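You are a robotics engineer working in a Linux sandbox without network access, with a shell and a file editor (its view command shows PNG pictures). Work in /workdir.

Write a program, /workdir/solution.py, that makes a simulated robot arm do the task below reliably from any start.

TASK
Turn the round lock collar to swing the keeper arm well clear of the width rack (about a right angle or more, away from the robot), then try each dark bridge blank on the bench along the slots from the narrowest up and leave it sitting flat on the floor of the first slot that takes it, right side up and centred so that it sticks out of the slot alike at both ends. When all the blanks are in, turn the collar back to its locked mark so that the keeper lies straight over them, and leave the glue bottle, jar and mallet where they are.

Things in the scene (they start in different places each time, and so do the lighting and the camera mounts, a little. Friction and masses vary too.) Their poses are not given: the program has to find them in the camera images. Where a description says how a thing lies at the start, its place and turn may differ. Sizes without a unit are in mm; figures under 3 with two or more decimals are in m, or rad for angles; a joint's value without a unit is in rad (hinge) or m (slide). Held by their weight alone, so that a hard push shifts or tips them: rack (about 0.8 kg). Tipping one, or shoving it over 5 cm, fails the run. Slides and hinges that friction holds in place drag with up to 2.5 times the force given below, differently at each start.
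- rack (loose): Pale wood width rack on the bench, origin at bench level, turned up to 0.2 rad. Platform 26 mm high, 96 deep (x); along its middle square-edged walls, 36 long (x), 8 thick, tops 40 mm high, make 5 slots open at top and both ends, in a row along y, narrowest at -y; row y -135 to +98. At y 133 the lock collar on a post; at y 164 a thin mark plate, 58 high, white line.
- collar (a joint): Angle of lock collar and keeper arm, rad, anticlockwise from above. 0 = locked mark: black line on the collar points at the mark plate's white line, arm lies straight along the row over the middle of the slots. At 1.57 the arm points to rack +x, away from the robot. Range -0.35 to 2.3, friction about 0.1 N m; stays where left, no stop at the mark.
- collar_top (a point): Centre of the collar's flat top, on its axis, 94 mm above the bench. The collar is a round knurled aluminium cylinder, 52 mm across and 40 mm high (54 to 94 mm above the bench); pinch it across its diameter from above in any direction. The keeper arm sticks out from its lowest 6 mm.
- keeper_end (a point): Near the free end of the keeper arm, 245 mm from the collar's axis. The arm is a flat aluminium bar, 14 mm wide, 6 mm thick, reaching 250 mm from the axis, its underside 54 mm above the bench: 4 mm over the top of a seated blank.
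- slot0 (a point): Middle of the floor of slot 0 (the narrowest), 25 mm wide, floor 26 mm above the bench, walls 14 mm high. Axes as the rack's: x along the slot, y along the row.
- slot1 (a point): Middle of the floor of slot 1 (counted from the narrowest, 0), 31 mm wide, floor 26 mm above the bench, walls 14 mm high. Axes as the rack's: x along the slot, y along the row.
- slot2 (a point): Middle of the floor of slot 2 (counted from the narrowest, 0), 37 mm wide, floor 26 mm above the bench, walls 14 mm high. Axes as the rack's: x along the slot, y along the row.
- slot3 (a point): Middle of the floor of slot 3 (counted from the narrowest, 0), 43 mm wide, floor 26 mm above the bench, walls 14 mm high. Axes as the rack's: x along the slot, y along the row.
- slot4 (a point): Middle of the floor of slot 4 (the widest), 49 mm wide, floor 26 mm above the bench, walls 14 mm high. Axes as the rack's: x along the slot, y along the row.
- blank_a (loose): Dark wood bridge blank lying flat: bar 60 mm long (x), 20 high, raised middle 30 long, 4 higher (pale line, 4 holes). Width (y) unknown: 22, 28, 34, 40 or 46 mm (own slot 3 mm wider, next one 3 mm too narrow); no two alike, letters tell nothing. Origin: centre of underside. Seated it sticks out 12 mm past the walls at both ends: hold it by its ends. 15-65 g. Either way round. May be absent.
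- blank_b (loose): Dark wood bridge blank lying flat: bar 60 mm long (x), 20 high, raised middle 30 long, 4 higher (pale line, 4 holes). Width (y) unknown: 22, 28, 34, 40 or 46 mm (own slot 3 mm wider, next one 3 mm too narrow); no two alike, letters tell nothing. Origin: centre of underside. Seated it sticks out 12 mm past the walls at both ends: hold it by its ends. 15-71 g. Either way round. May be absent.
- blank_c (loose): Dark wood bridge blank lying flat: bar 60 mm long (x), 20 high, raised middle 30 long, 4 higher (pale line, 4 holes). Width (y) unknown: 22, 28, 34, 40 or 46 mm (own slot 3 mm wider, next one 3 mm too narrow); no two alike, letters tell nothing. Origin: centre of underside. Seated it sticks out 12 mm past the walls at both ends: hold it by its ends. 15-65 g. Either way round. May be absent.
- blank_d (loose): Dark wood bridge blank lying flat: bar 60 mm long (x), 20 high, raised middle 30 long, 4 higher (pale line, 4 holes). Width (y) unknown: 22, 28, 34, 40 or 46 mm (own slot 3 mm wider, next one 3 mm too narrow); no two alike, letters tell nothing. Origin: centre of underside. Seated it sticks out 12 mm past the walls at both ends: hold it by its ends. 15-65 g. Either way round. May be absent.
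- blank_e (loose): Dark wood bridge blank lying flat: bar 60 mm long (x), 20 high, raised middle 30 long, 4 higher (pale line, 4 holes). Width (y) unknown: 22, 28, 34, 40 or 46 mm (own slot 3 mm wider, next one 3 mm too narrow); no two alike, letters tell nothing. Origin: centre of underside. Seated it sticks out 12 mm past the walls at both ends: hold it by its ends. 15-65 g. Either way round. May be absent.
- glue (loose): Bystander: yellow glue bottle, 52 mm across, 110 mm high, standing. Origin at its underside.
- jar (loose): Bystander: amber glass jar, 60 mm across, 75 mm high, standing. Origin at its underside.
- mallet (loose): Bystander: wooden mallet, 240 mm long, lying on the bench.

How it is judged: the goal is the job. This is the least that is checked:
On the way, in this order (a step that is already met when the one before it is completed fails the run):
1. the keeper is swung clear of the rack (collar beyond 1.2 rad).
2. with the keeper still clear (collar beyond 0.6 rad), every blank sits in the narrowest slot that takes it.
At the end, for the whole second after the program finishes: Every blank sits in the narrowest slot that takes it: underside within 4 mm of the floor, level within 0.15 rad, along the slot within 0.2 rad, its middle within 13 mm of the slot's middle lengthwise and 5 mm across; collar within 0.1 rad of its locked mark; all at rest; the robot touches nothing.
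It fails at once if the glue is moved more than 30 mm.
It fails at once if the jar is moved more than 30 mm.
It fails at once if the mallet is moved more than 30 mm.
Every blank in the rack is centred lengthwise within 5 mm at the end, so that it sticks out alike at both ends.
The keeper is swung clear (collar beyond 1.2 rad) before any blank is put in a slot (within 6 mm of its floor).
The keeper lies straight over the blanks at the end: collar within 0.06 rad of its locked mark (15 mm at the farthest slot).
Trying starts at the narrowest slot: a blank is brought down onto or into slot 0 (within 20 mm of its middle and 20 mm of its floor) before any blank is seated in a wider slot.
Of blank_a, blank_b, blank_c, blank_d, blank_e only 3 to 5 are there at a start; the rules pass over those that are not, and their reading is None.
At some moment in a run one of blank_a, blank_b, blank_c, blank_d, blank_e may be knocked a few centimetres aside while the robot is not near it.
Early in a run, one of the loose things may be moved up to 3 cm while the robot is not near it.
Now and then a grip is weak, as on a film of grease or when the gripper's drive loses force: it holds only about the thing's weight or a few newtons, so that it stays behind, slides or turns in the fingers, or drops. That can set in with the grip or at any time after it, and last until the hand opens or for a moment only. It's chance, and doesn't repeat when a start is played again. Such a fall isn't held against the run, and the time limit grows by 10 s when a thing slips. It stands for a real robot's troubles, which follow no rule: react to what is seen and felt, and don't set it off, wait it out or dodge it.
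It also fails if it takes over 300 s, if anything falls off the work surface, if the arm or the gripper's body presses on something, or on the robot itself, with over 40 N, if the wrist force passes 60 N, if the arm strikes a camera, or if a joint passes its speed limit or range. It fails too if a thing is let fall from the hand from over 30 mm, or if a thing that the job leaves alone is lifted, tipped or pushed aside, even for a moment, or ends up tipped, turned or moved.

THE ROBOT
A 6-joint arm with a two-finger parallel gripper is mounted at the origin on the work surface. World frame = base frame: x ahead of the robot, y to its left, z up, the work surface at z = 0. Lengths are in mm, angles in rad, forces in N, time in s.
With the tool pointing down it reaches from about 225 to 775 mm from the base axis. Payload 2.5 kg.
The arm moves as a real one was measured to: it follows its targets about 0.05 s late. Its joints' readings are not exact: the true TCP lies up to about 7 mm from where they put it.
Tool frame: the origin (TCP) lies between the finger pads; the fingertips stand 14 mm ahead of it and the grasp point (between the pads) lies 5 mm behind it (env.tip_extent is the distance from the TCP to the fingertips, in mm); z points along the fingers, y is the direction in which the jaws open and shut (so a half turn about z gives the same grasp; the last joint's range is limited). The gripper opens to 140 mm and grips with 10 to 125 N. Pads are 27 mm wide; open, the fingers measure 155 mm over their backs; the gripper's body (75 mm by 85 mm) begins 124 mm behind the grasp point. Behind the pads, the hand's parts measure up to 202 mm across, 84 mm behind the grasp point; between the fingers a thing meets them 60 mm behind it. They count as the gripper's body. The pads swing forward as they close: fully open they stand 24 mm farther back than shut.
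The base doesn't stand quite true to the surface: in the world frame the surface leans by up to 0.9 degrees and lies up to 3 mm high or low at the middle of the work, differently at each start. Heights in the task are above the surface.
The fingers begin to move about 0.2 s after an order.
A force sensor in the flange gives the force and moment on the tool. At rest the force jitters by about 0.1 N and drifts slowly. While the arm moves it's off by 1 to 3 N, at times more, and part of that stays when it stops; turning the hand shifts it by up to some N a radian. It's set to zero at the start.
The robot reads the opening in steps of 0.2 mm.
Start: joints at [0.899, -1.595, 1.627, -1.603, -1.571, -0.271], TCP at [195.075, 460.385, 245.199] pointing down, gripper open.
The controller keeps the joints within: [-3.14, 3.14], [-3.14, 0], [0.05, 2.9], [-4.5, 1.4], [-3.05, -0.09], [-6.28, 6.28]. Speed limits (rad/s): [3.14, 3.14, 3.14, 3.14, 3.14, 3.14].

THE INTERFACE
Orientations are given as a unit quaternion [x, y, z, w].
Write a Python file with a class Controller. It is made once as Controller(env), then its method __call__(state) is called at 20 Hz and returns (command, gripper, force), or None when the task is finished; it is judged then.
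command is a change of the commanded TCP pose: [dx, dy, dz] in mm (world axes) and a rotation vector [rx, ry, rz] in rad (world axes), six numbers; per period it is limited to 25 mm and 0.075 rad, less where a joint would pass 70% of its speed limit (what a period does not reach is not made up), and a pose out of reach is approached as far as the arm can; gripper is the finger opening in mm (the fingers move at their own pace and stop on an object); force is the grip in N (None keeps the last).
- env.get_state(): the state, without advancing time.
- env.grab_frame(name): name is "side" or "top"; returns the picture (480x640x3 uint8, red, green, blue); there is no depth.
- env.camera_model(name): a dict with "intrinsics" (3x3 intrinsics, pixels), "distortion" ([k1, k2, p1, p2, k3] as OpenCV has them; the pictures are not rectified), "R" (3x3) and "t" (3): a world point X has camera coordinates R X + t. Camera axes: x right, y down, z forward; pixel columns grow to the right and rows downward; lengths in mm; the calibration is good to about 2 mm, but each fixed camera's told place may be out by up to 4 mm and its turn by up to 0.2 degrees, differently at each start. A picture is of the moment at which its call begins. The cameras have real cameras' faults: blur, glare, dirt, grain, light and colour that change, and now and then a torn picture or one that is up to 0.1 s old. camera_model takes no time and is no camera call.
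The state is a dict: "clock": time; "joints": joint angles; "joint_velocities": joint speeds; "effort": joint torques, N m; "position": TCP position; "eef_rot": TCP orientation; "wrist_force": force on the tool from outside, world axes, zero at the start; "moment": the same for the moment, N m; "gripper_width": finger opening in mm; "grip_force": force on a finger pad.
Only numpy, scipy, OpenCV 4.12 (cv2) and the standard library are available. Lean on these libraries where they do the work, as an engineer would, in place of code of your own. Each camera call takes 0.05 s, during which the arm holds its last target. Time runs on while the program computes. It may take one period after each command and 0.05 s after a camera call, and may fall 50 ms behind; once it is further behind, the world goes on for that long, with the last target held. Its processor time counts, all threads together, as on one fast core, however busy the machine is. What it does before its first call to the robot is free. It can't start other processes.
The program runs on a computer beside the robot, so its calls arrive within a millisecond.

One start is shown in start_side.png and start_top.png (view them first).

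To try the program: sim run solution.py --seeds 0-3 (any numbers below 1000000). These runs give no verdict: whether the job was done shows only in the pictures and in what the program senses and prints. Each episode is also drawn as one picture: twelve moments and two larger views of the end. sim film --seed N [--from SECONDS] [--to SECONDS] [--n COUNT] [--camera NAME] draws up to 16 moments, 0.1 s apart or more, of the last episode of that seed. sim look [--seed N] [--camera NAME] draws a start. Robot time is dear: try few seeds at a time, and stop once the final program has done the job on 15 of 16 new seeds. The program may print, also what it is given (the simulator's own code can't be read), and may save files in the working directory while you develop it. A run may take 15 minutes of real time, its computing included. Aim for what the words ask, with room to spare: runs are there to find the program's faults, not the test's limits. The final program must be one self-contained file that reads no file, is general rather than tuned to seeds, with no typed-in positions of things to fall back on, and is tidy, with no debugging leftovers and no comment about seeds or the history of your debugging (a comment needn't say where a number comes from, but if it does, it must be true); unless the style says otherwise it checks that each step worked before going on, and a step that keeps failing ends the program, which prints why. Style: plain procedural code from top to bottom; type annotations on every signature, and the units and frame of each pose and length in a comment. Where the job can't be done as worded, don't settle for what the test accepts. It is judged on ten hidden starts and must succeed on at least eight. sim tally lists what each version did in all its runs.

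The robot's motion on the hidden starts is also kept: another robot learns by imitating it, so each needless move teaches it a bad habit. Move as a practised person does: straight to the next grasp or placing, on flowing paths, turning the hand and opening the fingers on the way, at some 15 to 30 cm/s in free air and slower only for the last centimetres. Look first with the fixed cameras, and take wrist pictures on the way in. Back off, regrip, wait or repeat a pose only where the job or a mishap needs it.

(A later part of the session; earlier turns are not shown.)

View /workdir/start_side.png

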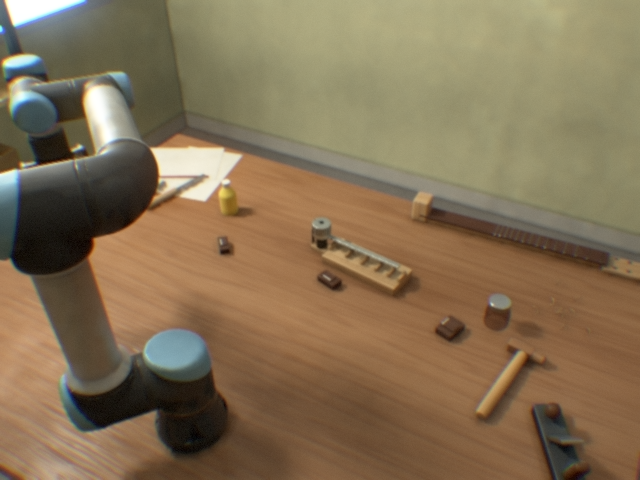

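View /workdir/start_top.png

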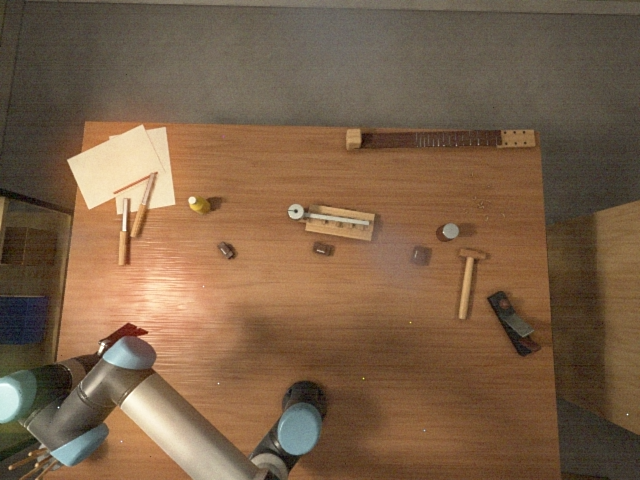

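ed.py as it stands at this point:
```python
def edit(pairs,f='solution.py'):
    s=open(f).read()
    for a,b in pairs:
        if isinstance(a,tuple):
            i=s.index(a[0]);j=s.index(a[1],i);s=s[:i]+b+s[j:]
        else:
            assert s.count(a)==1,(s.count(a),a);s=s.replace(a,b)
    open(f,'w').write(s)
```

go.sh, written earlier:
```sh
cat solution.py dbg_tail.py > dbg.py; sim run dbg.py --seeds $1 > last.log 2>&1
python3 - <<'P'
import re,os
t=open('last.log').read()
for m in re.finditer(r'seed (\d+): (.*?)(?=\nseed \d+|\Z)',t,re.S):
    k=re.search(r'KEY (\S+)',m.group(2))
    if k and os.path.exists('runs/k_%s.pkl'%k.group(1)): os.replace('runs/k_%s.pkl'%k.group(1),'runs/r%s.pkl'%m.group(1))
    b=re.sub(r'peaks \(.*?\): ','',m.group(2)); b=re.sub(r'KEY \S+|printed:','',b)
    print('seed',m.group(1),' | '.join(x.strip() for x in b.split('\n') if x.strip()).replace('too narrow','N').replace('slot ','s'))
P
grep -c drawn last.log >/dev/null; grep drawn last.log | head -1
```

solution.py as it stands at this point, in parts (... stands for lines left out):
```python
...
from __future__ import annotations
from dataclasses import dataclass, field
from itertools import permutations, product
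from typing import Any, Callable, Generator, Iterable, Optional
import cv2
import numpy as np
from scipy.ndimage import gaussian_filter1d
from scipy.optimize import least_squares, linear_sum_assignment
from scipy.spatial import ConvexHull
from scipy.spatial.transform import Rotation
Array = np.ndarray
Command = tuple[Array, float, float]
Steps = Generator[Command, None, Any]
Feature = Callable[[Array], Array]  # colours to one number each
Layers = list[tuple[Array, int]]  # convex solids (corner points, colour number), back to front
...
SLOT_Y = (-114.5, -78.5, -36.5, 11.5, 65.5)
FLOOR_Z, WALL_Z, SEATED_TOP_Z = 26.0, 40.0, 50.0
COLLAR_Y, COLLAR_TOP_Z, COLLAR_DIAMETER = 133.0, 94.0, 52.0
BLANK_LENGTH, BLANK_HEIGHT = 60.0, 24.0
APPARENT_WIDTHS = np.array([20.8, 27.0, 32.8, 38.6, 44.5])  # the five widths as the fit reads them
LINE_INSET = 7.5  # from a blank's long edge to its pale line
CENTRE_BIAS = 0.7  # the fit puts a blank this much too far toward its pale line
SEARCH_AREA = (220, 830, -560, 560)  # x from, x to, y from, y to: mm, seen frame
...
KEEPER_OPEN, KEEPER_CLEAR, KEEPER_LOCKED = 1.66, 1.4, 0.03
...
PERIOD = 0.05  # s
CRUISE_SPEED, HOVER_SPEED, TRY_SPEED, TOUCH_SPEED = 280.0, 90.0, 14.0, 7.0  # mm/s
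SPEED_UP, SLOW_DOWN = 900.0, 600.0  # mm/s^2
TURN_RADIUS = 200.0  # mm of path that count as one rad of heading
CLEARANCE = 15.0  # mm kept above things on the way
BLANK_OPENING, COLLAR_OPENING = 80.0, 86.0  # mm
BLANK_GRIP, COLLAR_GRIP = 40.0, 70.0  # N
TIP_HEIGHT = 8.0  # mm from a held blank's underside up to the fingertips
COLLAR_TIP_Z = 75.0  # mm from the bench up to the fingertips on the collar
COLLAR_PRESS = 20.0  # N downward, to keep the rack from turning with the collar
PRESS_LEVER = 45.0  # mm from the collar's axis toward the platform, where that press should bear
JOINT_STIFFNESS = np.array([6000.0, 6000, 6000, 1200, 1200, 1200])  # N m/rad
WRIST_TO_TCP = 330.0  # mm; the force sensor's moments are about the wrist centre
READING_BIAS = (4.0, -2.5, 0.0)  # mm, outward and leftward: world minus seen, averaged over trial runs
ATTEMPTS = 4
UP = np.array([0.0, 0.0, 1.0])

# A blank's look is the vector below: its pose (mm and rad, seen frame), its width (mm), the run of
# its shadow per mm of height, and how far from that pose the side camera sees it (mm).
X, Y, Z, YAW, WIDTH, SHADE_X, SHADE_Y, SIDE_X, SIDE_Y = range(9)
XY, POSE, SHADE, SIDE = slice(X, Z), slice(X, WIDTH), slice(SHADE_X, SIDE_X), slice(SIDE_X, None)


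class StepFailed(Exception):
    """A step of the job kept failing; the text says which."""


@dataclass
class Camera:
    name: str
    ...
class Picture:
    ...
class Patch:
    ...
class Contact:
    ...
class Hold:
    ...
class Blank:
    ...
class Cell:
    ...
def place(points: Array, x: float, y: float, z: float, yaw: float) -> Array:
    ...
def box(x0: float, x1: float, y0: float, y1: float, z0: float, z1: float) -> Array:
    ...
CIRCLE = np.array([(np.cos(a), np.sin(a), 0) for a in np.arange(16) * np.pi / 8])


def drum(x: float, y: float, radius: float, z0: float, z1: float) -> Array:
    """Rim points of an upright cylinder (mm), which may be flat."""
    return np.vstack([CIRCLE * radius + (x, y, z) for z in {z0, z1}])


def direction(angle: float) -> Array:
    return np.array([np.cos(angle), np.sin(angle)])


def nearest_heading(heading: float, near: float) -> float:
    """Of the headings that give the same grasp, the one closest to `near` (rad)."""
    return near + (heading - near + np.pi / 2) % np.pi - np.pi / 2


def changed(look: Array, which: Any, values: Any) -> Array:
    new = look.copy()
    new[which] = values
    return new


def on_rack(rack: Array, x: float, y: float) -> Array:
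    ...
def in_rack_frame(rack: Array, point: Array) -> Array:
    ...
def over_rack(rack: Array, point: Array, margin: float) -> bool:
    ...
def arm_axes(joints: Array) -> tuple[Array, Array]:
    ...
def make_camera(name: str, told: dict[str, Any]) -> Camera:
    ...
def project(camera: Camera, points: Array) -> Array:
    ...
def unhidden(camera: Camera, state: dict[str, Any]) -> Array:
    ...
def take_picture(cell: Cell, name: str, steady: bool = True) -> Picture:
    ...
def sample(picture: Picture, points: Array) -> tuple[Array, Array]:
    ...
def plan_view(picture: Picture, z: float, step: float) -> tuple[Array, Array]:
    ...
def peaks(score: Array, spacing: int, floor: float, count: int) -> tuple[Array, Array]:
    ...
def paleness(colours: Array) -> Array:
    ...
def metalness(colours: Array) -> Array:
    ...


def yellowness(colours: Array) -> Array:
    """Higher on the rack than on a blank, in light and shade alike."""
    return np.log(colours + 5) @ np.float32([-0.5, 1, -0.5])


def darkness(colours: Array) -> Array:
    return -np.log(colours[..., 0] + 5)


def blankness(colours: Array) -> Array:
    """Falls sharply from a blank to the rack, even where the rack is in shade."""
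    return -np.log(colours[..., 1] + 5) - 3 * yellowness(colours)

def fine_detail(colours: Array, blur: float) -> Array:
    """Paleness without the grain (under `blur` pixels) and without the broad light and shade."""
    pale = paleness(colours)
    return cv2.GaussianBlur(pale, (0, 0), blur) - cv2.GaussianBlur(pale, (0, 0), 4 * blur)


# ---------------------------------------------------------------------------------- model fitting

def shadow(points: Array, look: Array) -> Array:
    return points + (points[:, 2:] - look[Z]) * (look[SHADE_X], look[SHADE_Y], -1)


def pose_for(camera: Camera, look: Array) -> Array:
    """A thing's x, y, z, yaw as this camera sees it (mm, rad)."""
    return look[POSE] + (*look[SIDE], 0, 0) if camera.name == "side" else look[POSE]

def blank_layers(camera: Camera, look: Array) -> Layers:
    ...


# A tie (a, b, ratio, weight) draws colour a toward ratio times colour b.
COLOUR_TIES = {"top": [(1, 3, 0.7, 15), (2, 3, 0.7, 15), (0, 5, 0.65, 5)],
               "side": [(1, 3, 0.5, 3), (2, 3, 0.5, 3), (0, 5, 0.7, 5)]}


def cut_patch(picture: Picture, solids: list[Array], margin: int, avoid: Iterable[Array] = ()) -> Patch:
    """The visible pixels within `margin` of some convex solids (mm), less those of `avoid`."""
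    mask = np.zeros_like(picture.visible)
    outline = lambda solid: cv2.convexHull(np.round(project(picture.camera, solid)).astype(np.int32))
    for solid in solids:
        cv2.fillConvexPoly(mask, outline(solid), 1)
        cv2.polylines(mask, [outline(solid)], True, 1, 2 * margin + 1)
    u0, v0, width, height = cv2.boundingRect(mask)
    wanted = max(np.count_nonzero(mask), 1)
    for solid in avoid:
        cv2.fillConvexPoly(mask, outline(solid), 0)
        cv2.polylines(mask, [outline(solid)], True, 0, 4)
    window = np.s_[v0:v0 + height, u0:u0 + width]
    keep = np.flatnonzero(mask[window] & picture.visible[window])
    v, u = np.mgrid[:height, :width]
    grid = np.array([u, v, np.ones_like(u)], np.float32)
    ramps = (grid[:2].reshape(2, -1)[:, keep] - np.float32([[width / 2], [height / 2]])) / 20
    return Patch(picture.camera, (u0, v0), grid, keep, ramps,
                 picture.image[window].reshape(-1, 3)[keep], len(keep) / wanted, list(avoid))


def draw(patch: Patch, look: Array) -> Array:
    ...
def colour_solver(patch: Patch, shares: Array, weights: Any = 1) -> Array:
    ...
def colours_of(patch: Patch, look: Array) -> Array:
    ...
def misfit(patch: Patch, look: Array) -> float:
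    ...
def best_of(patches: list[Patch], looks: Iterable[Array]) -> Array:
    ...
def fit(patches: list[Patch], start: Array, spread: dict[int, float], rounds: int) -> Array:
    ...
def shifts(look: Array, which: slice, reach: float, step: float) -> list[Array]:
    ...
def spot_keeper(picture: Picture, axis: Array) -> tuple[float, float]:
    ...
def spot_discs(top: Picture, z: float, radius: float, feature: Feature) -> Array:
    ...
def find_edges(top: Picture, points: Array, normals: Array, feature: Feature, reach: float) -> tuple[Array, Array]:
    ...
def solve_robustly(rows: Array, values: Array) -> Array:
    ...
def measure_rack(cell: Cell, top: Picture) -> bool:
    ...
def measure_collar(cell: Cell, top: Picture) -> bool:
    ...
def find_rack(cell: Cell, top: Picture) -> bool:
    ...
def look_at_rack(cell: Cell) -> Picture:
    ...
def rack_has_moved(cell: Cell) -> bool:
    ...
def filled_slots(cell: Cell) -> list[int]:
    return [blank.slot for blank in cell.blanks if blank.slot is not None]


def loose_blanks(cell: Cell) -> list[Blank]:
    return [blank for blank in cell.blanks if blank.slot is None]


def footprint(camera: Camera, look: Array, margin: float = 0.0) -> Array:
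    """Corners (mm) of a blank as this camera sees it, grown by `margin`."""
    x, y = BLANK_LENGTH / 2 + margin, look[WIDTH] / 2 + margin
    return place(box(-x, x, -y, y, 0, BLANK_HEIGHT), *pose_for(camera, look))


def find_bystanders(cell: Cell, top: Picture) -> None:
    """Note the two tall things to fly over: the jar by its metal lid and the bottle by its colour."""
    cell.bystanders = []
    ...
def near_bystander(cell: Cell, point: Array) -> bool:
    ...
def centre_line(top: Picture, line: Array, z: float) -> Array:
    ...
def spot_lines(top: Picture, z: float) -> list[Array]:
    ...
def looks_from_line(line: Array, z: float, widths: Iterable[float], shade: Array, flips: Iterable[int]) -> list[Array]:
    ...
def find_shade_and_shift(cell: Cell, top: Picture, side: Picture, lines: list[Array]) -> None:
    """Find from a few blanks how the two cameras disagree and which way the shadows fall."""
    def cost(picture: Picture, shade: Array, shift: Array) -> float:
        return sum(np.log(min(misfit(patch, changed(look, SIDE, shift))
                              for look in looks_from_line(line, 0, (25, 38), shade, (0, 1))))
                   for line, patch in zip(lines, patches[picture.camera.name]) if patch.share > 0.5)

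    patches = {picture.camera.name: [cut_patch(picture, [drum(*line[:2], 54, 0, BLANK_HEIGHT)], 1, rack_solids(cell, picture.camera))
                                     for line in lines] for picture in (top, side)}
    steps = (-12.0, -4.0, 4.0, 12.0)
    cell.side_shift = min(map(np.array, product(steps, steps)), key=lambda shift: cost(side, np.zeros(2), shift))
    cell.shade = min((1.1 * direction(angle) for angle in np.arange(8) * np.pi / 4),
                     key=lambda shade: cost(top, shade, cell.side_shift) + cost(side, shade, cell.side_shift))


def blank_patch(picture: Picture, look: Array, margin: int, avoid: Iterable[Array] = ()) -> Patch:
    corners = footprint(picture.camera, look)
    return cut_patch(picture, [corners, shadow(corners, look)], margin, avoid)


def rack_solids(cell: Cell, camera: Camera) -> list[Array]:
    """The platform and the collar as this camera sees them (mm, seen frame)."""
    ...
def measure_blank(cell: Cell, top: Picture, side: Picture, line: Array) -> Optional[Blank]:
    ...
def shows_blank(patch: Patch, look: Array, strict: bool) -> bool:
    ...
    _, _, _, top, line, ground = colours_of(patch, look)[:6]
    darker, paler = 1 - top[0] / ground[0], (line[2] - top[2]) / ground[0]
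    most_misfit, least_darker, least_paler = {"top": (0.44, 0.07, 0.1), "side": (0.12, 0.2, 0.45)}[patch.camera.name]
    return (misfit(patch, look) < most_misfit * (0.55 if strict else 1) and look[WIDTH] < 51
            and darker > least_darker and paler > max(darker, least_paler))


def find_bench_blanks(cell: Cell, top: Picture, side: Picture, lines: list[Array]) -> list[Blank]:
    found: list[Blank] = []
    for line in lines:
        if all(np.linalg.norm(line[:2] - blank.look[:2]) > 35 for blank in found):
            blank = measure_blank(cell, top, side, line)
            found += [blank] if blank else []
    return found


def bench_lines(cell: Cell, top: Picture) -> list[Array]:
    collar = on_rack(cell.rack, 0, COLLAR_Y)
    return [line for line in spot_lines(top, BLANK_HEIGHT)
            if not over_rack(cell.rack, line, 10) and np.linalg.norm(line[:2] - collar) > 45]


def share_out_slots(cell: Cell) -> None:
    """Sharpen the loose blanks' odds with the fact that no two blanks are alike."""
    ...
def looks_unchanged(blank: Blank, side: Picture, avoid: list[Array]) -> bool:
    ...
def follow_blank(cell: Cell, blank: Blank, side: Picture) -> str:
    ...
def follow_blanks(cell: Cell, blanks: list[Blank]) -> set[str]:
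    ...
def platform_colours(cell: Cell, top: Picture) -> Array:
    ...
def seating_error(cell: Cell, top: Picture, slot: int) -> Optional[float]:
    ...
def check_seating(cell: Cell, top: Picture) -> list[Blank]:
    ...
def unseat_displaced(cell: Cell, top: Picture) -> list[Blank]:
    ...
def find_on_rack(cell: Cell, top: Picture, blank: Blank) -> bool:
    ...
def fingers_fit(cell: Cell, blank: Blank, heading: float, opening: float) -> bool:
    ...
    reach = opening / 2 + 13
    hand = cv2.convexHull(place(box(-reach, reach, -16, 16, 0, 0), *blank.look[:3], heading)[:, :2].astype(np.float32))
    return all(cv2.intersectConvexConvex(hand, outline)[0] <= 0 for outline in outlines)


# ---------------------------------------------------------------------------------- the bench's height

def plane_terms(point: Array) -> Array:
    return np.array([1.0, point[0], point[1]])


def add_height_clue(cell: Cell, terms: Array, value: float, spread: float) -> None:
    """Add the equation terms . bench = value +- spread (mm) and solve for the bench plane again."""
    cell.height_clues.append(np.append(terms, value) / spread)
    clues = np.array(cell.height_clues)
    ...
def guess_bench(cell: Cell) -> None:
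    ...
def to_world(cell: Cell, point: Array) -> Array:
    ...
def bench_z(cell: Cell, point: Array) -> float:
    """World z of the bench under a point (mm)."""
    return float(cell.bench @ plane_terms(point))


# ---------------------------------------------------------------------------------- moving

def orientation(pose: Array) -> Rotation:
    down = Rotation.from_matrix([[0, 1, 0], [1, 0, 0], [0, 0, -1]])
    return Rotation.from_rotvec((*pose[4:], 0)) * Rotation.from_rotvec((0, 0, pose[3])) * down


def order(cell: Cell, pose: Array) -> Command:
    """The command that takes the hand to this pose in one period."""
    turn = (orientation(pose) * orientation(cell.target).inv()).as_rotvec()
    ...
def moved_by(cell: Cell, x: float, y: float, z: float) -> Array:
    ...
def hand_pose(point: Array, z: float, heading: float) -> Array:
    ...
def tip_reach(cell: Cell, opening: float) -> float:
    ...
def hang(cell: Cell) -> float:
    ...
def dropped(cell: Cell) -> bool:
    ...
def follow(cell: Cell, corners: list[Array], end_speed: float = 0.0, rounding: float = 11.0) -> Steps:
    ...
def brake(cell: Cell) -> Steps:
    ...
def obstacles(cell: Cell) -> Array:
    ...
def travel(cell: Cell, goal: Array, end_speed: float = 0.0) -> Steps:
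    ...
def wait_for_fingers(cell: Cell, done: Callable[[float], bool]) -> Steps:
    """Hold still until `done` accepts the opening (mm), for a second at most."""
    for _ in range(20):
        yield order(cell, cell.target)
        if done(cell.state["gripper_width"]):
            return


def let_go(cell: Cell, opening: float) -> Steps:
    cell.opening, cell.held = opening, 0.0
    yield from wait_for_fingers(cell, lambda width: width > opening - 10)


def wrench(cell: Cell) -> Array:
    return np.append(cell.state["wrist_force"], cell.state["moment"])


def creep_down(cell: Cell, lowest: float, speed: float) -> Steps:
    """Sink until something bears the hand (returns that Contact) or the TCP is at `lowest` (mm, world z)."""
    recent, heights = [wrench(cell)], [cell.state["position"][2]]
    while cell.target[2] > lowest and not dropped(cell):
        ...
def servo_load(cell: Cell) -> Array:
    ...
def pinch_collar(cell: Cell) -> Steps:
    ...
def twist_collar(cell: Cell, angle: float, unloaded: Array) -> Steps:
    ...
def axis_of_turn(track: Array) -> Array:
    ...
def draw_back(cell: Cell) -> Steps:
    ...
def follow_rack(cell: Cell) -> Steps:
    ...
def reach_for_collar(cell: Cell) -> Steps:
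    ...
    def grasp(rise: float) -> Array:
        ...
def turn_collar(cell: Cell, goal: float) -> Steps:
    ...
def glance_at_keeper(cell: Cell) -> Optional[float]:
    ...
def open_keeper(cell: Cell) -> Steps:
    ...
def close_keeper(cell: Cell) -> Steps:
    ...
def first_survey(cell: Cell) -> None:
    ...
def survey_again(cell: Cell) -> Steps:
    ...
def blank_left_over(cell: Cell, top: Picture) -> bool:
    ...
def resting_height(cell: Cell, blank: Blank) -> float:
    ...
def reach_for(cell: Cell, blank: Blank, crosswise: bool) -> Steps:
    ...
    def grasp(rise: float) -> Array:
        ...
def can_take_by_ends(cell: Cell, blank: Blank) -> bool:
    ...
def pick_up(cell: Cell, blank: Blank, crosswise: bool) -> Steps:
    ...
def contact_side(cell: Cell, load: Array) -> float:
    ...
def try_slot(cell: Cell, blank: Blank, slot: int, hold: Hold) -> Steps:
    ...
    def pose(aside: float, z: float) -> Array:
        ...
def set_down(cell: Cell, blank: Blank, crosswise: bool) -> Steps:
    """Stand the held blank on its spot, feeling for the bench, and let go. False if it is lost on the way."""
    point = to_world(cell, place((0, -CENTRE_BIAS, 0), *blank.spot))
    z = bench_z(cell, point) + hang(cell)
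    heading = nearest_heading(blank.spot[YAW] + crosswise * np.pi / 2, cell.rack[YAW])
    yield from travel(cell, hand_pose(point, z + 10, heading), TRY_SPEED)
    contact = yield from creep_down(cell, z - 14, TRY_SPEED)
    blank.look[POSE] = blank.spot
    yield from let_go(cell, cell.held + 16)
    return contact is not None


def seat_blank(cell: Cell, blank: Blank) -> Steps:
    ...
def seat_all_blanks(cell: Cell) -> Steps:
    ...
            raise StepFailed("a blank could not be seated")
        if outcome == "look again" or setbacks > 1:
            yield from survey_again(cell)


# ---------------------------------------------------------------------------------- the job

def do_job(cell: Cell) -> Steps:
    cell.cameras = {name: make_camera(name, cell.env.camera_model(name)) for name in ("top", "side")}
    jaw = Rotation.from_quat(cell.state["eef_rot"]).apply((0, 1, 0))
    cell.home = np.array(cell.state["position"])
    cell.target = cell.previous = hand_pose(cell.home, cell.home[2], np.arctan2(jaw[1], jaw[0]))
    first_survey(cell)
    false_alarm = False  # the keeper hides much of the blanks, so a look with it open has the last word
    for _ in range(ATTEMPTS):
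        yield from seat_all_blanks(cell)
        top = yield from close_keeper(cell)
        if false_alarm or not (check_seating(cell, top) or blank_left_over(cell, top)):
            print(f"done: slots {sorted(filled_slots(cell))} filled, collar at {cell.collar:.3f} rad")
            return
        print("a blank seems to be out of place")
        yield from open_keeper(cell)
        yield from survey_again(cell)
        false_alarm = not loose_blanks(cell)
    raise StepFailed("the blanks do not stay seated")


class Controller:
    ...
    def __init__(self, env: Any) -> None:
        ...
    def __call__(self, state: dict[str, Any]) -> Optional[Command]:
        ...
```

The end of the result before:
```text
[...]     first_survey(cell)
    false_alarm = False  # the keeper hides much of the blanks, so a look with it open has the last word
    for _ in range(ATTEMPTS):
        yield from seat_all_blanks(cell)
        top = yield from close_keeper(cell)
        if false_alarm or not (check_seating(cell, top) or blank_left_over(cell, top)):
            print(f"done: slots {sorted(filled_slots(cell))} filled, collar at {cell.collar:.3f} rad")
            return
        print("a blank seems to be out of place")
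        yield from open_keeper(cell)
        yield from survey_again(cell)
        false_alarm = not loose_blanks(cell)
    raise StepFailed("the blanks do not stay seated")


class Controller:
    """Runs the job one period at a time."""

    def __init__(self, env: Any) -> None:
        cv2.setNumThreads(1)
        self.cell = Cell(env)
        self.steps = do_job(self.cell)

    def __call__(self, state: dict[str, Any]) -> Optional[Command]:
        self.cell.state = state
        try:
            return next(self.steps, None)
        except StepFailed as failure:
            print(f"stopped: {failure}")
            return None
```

```bash
cd /workdir && cat > e10.py <<'E'
from ed import edit
edit([
("# mm, outward and leftward: world minus seen, averaged over trial runs","# typical world minus seen: mm outward from the base, leftward and up"),
("hand_pose(point, z + 10, heading)","hand_pose(point, z + 12, heading)"),
('''    mask = np.zeros_like(picture.visible)
    outline = lambda solid: cv2.convexHull(np.round(project(picture.camera, solid)).astype(np.int32))
''','''    def outline(solid: Array) -> Array:
        return cv2.convexHull(np.round(project(picture.camera, solid)).astype(np.int32))

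    mask = np.zeros_like(picture.visible)
'''),
("margin: int, avoid: Iterable[Array] = ()) -> Patch:\n    \"\"\"The visible","margin: int, avoid: list[Array]) -> Patch:\n    \"\"\"The visible"),
("margin: int, avoid: Iterable[Array] = ()) -> Patch:\n    corners","margin: int, avoid: list[Array]) -> Patch:\n    \"\"\"The pixels of a blank and its shadow, with `margin` more all round.\"\"\"\n    corners"),
("wanted, list(avoid))","wanted, avoid)"),
('''    patches = {picture.camera.name: [cut_patch(picture, [drum(*line[:2], 54, 0, BLANK_HEIGHT)], 1, rack_solids(cell, picture.camera))
                                     for line in lines] for picture in (top, side)}
''','''    regions = [drum(*line[:2], 54, 0, BLANK_HEIGHT) for line in lines]
    patches = {picture.camera.name: [cut_patch(picture, [region], 1, rack_solids(cell, picture.camera))
                                     for region in regions] for picture in (top, side)}
'''),
('''def footprint(camera: Camera, look: Array, margin: float = 0.0) -> Array:
    """Corners (mm) of a blank as this camera sees it, grown by `margin`."""
    x, y = BLANK_LENGTH / 2 + margin, look[WIDTH] / 2 + margin
''','''def footprint(camera: Camera, look: Array) -> Array:
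    """Corners of a blank as this camera sees it (mm, seen frame)."""
    x, y = BLANK_LENGTH / 2, look[WIDTH] / 2
'''),
('def darkness(colours: Array) -> Array:\n','def darkness(colours: Array) -> Array:\n    """Higher on a blank than on the lit rack."""\n'),
("def direction(angle: float) -> Array:\n",'def direction(angle: Any) -> Array:\n    """Unit x, y at an angle (rad), or at each of an array of them."""\n'),
("def changed(look: Array, which: Any, values: Any) -> Array:\n    new = look.copy()",'def changed(vector: Array, which: Any, values: Any) -> Array:\n    """A copy with some entries replaced."""\n    new = vector.copy()'),
("def shadow(points: Array, look: Array) -> Array:\n",'def shadow(points: Array, look: Array) -> Array:\n    """Where points (mm, seen frame) cast their shadows on the surface that a blank lies on."""\n'),
("def orientation(pose: Array) -> Rotation:\n",'def orientation(pose: Array) -> Rotation:\n    """The tool frame of a hand pose, in world axes."""\n'),
("def wrench(cell: Cell) -> Array:\n",'def wrench(cell: Cell) -> Array:\n    """The force sensor\'s force and moment (N and N m, world axes)."""\n'),
("def let_go(cell: Cell, opening: float) -> Steps:\n",'def let_go(cell: Cell, opening: float) -> Steps:\n    """Open the fingers to `opening` (mm) and wait until they are clear."""\n'),
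("def plane_terms(point: Array) -> Array:\n",'def plane_terms(point: Array) -> Array:\n    """What the bench plane\'s coefficients multiply at a point (mm, world frame)."""\n'),
("def bench_lines(cell: Cell, top: Picture) -> list[Array]:\n",'def bench_lines(cell: Cell, top: Picture) -> list[Array]:\n    """The pale lines away from the rack, as x, y, angle (mm and rad, seen frame)."""\n'),
("def find_bench_blanks(cell: Cell, top: Picture, side: Picture, lines: list[Array]) -> list[Blank]:\n",'def find_bench_blanks(cell: Cell, top: Picture, side: Picture, lines: list[Array]) -> list[Blank]:\n    """The blanks that carry these lines, each once."""\n'),
("def do_job(cell: Cell) -> Steps:\n",'def do_job(cell: Cell) -> Steps:\n    """Look, open the keeper, seat the blanks, lock up and check."""\n'),
])
E
python3 e10.py; awk 'length>120{print FNR": "length}' solution.py; python3 - <<'E'
import ast,re
s=open('solution.py').read();t=ast.parse(s)
for n in ast.walk(t):
    if isinstance(n,ast.FunctionDef):
        if n.returns is None or any(a.annotation is None and a.arg!='self' for a in n.args.args): print('ann',n.name)
        if len(re.findall(r'\b'+n.name+r'\b',s))<2: print('unused',n.name)
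        names=[x for x in ast.walk(n) if isinstance(x,ast.Name)]
        for a in n.args.args:
            if not any(x.id==a.arg for x in names): print('arg',n.name,a.arg)
        for x in names:
            if isinstance(x.ctx,ast.Store) and x.id!='_' and not any(y.id==x.id and isinstance(y.ctx,ast.Load) for y in names): print('var',n.name,x.id)
for w in set(re.findall(r'\b[A-Z][A-Za-z_]{2,}\b',s.split('class StepFailed')[0].split('"""')[2])):
    if len(re.findall(r'\b'+w+r'\b',s))<2: print(w,end=' ')
E
sed -n 1,150p solution.py; sed -n '/finding the blanks/,/^def share_out/p' solution.py; bash go.sh 48-50,53-57
```

```text
unused __init__
unused __call__
SHADE """Swing the keeper clear, seat each bridge blank in the narrowest slot that takes it, and lock up.

Units are mm, rad, N and s throughout; moments are in N m. Frames:
  world  the robot's base frame, as the joint readings give it.
  seen   the world frame as the top camera gives it, with z measured from the bench. It differs
         from the world frame by a few mm; that offset is felt out while turning the collar.
  rack   origin on the bench under the rack, x along the slots, y along the row.
  blank  origin in the middle of the underside, x along the bar, pale line on the +y side.
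A hand pose is [x, y, z, heading, tilt x, tilt y] of the TCP in the world frame, where the heading
is the direction in which the jaws open and the tilts are small turns away from straight down.
"""
from __future__ import annotations

from dataclasses import dataclass, field
from itertools import permutations, product
from typing import Any, Callable, Generator, Iterable, Optional

import cv2
import numpy as np
from scipy.ndimage import gaussian_filter1d
from scipy.optimize import least_squares, linear_sum_assignment
from scipy.spatial import ConvexHull
from scipy.spatial.transform import Rotation

Array = np.ndarray
Command = tuple[Array, float, float]
Steps = Generator[Command, None, Any]
Feature = Callable[[Array], Array]  # colours to one number each
Layers = list[tuple[Array, int]]  # convex solids (corner points, colour number), back to front

# The rack and the blanks: mm, rack frame.
SLOT_Y = (-114.5, -78.5, -36.5, 11.5, 65.5)
FLOOR_Z, WALL_Z, SEATED_TOP_Z = 26.0, 40.0, 50.0
COLLAR_Y, COLLAR_TOP_Z, COLLAR_DIAMETER = 133.0, 94.0, 52.0
BLANK_LENGTH, BLANK_HEIGHT = 60.0, 24.0
APPARENT_WIDTHS = np.array([20.8, 27.0, 32.8, 38.6, 44.5])  # the five widths as the fit reads them
LINE_INSET = 7.5  # from a blank's long edge to its pale line
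CENTRE_BIAS = 0.7  # the fit puts a blank this much too far toward its pale line
SEARCH_AREA = (220, 830, -560, 560)  # x from, x to, y from, y to: mm, seen frame

# The collar's angles: rad from the locked mark.
KEEPER_OPEN, KEEPER_CLEAR, KEEPER_LOCKED = 1.66, 1.4, 0.03

# The hand.
PERIOD = 0.05  # s
CRUISE_SPEED, HOVER_SPEED, TRY_SPEED, TOUCH_SPEED = 280.0, 90.0, 14.0, 7.0  # mm/s
SPEED_UP, SLOW_DOWN = 900.0, 600.0  # mm/s^2
TURN_RADIUS = 200.0  # mm of path that count as one rad of heading
CLEARANCE = 15.0  # mm kept above things on the way
BLANK_OPENING, COLLAR_OPENING = 80.0, 86.0  # mm
BLANK_GRIP, COLLAR_GRIP = 40.0, 70.0  # N
TIP_HEIGHT = 8.0  # mm from a held blank's underside up to the fingertips
COLLAR_TIP_Z = 75.0  # mm from the bench up to the fingertips on the collar
COLLAR_PRESS = 20.0  # N downward, to keep the rack from turning with the collar
PRESS_LEVER = 45.0  # mm from the collar's axis toward the platform, where that press should bear
JOINT_STIFFNESS = np.array([6000.0, 6000, 6000, 1200, 1200, 1200])  # N m/rad
WRIST_TO_TCP = 330.0  # mm; the force sensor's moments are about the wrist centre
READING_BIAS = (4.0, -2.5, 0.0)  # typical world minus seen: mm outward from the base, leftward and up
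ATTEMPTS = 4
UP = np.array([0.0, 0.0, 1.0])

# A blank's look is the vector below: its pose (mm and rad, seen frame), its width (mm), the run of
# its shadow per mm of height, and how far from that pose the side camera sees it (mm).
X, Y, Z, YAW, WIDTH, SHADE_X, SHADE_Y, SIDE_X, SIDE_Y = range(9)
XY, POSE, SHADE, SIDE = slice(X, Z), slice(X, WIDTH), slice(SHADE_X, SIDE_X), slice(SIDE_X, None)


class StepFailed(Exception):
    """A step of the job kept failing; the text says which."""


@dataclass
class Camera:
    name: str
    intrinsics: Array  # pixels
    distortion: Array
    rotation: Array  # world to camera
    translation: Array  # mm
    centre: Array  # mm, world frame


@dataclass
class Picture:
    camera: Camera
    image: Array  # RGB, scaled to a mean of 100
    visible: Array  # 1 where the arm hides nothing


@dataclass
class Patch:
    """The part of a picture that a model is compared with."""
    camera: Camera
    origin: tuple[int, int]  # pixels
    grid: Array  # homogeneous pixel coordinates over the bounding box
    keep: Array  # flat indices of the pixels in use
    ramps: Array  # lets the backdrop's colour vary across the patch
    seen: Array  # RGB of the pixels in use
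    share: float  # part of the wanted region that is visible
    beside: list[Array]  # solids that are left out but may cast shadows in: mm, seen frame


@dataclass
class Contact:
    height: float  # of the TCP when it began, mm, world frame
    load: Array  # force and moment that it adds, world axes
    firm: bool


@dataclass
class Hold:
    """How a blank sits in the hand."""
    picked: Array  # hand pose at which it was taken
    drop: float  # from the TCP down to its underside, mm
    leeway: float = 6.0  # how far out that may be, bench height included, mm


@dataclass(eq=False)
class Blank:
    look: Array
    odds: Array  # chance that each slot is its own
    view: Picture  # side picture from when it was last measured
    side_misfit: float  # how well the model matched that picture
    spot: Array  # x, y, z, yaw of a place on the bench that suits it: mm and rad, seen frame
    trim: float = 0.0  # the cell's trim when it was seated, mm
    first_slot: int = 0  # narrower slots have already refused it
    slot: Optional[int] = None  # set while it is seated


@dataclass
class Cell:
    """All that the program knows about the robot and the bench."""
    env: Any
    state: dict[str, Any] = field(default_factory=dict)
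    cameras: dict[str, Camera] = field(default_factory=dict)
    target: Array = field(default_factory=lambda: np.zeros(6))  # hand pose last ordered
    previous: Array = field(default_factory=lambda: np.zeros(6))  # and the one before
    home: Array = field(default_factory=lambda: np.zeros(3))  # starting TCP, mm, world frame
    opening: float = COLLAR_OPENING  # mm
    grip: float = COLLAR_GRIP  # N
    held: float = 0.0  # mm between the pads of the blank in the hand, 0 if there is none
    rack: Array = field(default_factory=lambda: np.zeros(4))  # x, y, z, yaw: mm and rad, seen frame
    collar: float = 0.0  # rad from the locked mark
    rack_view: Optional[Picture] = None  # side picture from when the rack's pose was last measured
    shade: Array = field(default_factory=lambda: np.zeros(2))  # run of the shadows per mm of height
    side_shift: Array = field(default_factory=lambda: np.zeros(2))  # side camera minus top camera, mm
    blanks: list[Blank] = field(default_factory=list)
    bystanders: list[Array] = field(default_factory=list)  # x, y, radius, height: mm, seen frame
    offset: Array = field(default_factory=lambda: np.zeros(2))  # world minus seen beyond the bias, mm
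    trim: float = 0.0  # mm along the slots, learnt from how the seated blanks came to lie
    height_clues: list[Array] = field(default_factory=list)  # weighted equations for the bench plane
# ---------------------------------------------------------------------------------- finding the blanks

def centre_line(top: Picture, line: Array, z: float) -> Array:
    """Slide a pale line's x, y, angle (mm and rad, seen frame) along it to its middle."""
    along = np.arange(-22.0, 23)
    comb = [[(x, across, 0) for x in along] for across in (-5, 0, 5)]
    left, middle, right = sample(top, place(comb, *line[:2], z, line[2]))[0][..., 2]
    ridge = middle - np.maximum(left, right)
    weights = np.clip(ridge / max(ridge.max(), 1), 0.15, 0.45) - 0.15
    return line + (*direction(line[2]) * (weights @ along) / (weights.sum() + 1e-9), 0)


def spot_lines(top: Picture, z: float) -> list[Array]:
    """Short pale lines on dark ground at height z, as x, y, angle (mm and rad, seen frame)."""
    view, points = plan_view(top, z, 2.5)
    red, _, blue = cv2.split(view)
    ground = cv2.medianBlur(np.clip(red, 1, 255).astype(np.uint8), 61).astype(np.float32)
    dark = 1 - cv2.GaussianBlur(cv2.morphologyEx(red, cv2.MORPH_OPEN, np.ones((3, 3))), (0, 0), 2) / ground
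    ridge = cv2.GaussianBlur(cv2.morphologyEx(blue, cv2.MORPH_TOPHAT, np.ones((5, 5))) / ground, (0, 0), 1.5)
    comb = [(along, across, 0) for across in (-5, 0, 5) for along in range(-10, 11, 4)]
    trials = np.array(list(product((-2, 0, 2), (-2, 0, 2), np.arange(36) * np.pi / 36)))
    combs = np.array([place(comb, dx, dy, 0, angle) for dx, dy, angle in trials])
    lines = []
    for spot in zip(*peaks(ridge * np.clip(dark, 0, 1), 8, 0.0012, 24)):
        colours, shown = sample(top, combs + points[spot])
        left, middle, right = np.split(colours[..., 2], 3, axis=1)
        score = np.sort(middle - np.maximum(left, right), axis=1)[:, :4].mean(1) / ground[spot]
        if score.max() > 0.03 and dark[spot] > 0.035 and shown.all():
            lines.append(centre_line(top, trials[score.argmax()] + (*points[spot][:2], 0), z))
    return lines


def looks_from_line(line: Array, z: float, widths: Iterable[float], shade: Array, flips: Iterable[int]) -> list[Array]:
    """The blanks, resting at height z (mm), that could carry this pale line."""
    yaws = [line[2] + flip * np.pi for flip in flips]
    return [np.array([*place((0, LINE_INSET - width / 2, 0), *line[:2], z, yaw), yaw, width, *shade, 0, 0])
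            for yaw, width in product(yaws, widths)]


def find_shade_and_shift(cell: Cell, top: Picture, side: Picture, lines: list[Array]) -> None:
    """Find from a few blanks how the two cameras disagree and which way the shadows fall."""
    def cost(picture: Picture, shade: Array, shift: Array) -> float:
        return sum(np.log(min(misfit(patch, changed(look, SIDE, shift))
                              for look in looks_from_line(line, 0, (25, 38), shade, (0, 1))))
                   for line, patch in zip(lines, patches[picture.camera.name]) if patch.share > 0.5)

    regions = [drum(*line[:2], 54, 0, BLANK_HEIGHT) for line in lines]
    patches = {picture.camera.name: [cut_patch(picture, [region], 1, rack_solids(cell, picture.camera))
                                     for region in regions] for picture in (top, side)}
    steps = (-12.0, -4.0, 4.0, 12.0)
    cell.side_shift = min(map(np.array, product(steps, steps)), key=lambda shift: cost(side, np.zeros(2), shift))
    cell.shade = min((1.1 * direction(angle) for angle in np.arange(8) * np.pi / 4),
                     key=lambda shade: cost(top, shade, cell.side_shift) + cost(side, shade, cell.side_shift))


def blank_patch(picture: Picture, look: Array, margin: int, avoid: list[Array]) -> Patch:
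    """The pixels of a blank and its shadow, with `margin` more all round."""
    corners = footprint(picture.camera, look)
    return cut_patch(picture, [corners, shadow(corners, look)], margin, avoid)


def rack_solids(cell: Cell, camera: Camera) -> list[Array]:
    """The platform and the collar as this camera sees them (mm, seen frame)."""
    pose = cell.rack + (*cell.side_shift, 0, 0) if camera.name == "side" else cell.rack
    solids = box(-48, 48, -135, 98, 0, FLOOR_Z), drum(0, COLLAR_Y, COLLAR_DIAMETER / 2, 0, COLLAR_TOP_Z)
    return [place(solid, *pose) for solid in solids]


def measure_blank(cell: Cell, top: Picture, side: Picture, line: Array) -> Optional[Blank]:
    """Fit a blank on the bench to both pictures, starting from its line; None if it is no blank."""
    patches = [cut_patch(picture, [drum(*point, 50, 0, BLANK_HEIGHT)], margin, rack_solids(cell, picture.camera))
               for picture, point, margin in ((top, line[:2], 1), (side, line[:2] + cell.side_shift, 2))]
    if patches[0].share < 0.5:
        return None
    patches = [patch for patch in patches if patch.share > 0.4]
    starts = [best_of(patches[-1:], shifts(changed(look, SIDE, cell.side_shift), SIDE, 7, 7))
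              for look in looks_from_line(line, 0, (23, 38), cell.shade, (0, 1))]
    loose = {X: 5, Y: 5, YAW: 0.2, WIDTH: 8, SHADE_X: 0.4, SHADE_Y: 0.4, SIDE_X: 10, SIDE_Y: 10}
    starts = [look for look in starts if misfit(patches[0], look) < 0.4 or misfit(patches[-1], look) < 0.3]
    if not starts:
        return None
    look = best_of(patches, [fit(patches, look, loose, 3) for look in starts])
    patches = [blank_patch(picture, look, 4, rack_solids(cell, picture.camera)) for picture in (top, side)]
    patches = [patch for patch in patches if patch.share > 0.4]
    look = fit(patches, look, loose, 5)
    if not any(shows_blank(patch, look, near_bystander(cell, line)) for patch in patches):
        return None
    odds = np.exp(-0.5 * ((APPARENT_WIDTHS - look[WIDTH]) / 1.5) ** 2) + 1e-4
    return Blank(look, odds / odds.sum(), side, misfit(patches[-1], look), look[POSE].copy())


def shows_blank(patch: Patch, look: Array, strict: bool) -> bool:
    """Whether a patch shows a dark bar with a pale line here; `strict` asks for a closer fit."""
    _, _, _, top, line, ground = colours_of(patch, look)[:6]
    darker, paler = 1 - top[0] / ground[0], (line[2] - top[2]) / ground[0]
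    most_misfit, least_darker, least_paler = {"top": (0.44, 0.07, 0.1), "side": (0.12, 0.2, 0.45)}[patch.camera.name]
    return (misfit(patch, look) < most_misfit * (0.55 if strict else 1) and look[WIDTH] < 51
            and darker > least_darker and paler > max(darker, least_paler))


def find_bench_blanks(cell: Cell, top: Picture, side: Picture, lines: list[Array]) -> list[Blank]:
    """The blanks that carry these lines, each once."""
    found: list[Blank] = []
    for line in lines:
        if all(np.linalg.norm(line[:2] - blank.look[:2]) > 35 for blank in found):
            blank = measure_blank(cell, top, side, line)
            found += [blank] if blank else []
    return found


def bench_lines(cell: Cell, top: Picture) -> list[Array]:
    """The pale lines away from the rack, as x, y, angle (mm and rad, seen frame)."""
    collar = on_rack(cell.rack, 0, COLLAR_Y)
    return [line for line in spot_lines(top, BLANK_HEIGHT)
            if not over_rack(cell.rack, line, 10) and np.linalg.norm(line[:2] - collar) > 45]


def share_out_slots(cell: Cell) -> None:
seed 48 ran (51.75 s, 1.3 s of it while the program computed) | {'wrist_N': 21.66, 'joint_speed': 0.39} | 0.0 4 blanks on the bench | 8.6 a blank has been moved | 16.6 s0: N | 19.0 s1: seated | 23.9 s0: N | 26.2 s2: seated | 33.0 s0: N | 35.5 s3: seated | 40.3 s0: N | 43.6 s4: seated | 50.3 done: slots [1, 2, 3, 4] filled, collar at 0.004 rad
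seed 49 ran (48.05 s, 1.2 s of it while the program computed) | {'wrist_N': 21.83, 'joint_speed': 0.42} | 0.0 5 blanks on the bench | 8.0 a blank has been moved | 15.9 s0: seated | 21.9 s1: seated | 27.0 s2: seated | 33.5 s3: seated | 40.0 s4: seated | 46.6 done: slots [0, 1, 2, 3, 4] filled, collar at -0.010 rad
seed 50 ran (51.54 s, 1.29 s of it while the program computed) | {'wrist_N': 21.31, 'joint_speed': 0.39} | 0.0 5 blanks on the bench | 7.9 a blank has been moved | 16.6 s0: seated | 23.3 s1: seated | 29.4 s2: seated | 35.8 s3: seated | 43.4 s4: seated | 50.1 done: slots [0, 1, 2, 3, 4] filled, collar at -0.002 rad
seed 53 ran (46.85 s, 1.35 s of it while the program computed) | {'wrist_N': 21.21, 'joint_speed': 0.39} | 0.0 5 blanks on the bench | 15.6 s0: seated | 20.7 s1: seated | 26.6 s2: seated | 32.9 s3: seated | 38.7 s4: seated | 45.4 done: slots [0, 1, 2, 3, 4] filled, collar at -0.003 rad
seed 54 ran (46.91 s, 1.26 s of it while the program computed) | {'wrist_N': 20.85, 'joint_speed': 0.39} | 0.0 4 blanks on the bench | 16.0 s0: seated | 21.9 s1: seated | 27.5 s2: N | 29.7 s3: seated | 30.0 a blank has been moved | 35.7 s2: N | 38.8 s4: seated | 45.5 done: slots [0, 1, 3, 4] filled, collar at -0.001 rad
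seed 55 ran (46.48 s, 0.83 s of it while the program computed) | {'wrist_N': 24.92, 'joint_speed': 0.39} | 0.0 3 blanks on the bench | 15.3 s0: slipped | 23.3 s0: seated | 27.6 s1: N | 30.2 s2: seated | 35.7 s1: N | 38.0 s3: seated | 44.9 done: slots [0, 2, 3] filled, collar at 0.004 rad
seed 56 ran (50.3 s, 0.9 s of it while the program computed) | {'wrist_N': 21.48, 'joint_speed': 0.39} | 0.0 5 blanks on the bench | 7.9 a blank has been moved | 15.8 s0: seated | 21.9 s1: seated | 28.6 s2: seated | 35.8 s3: seated | 42.2 s4: seated | 48.9 done: slots [0, 1, 2, 3, 4] filled, collar at -0.004 rad
seed 57 ran (67.08 s, 1.13 s of it while the program computed) | {'wrist_N': 20.68, 'joint_speed': 0.42} | 0.0 4 blanks on the bench | 15.1 s0: seated | 21.1 s1: seated | 27.9 s2: slipped | 36.3 s2: slipped | 48.0 s2: N | 50.2 s3: seated | 56.0 s2: N | 59.0 s4: seated | 65.6 done: slots [0, 1, 3, 4] filled, collar at -0.007 rad
seed 48 drawn, picture: /workdir/pics/film_115_48.png
```

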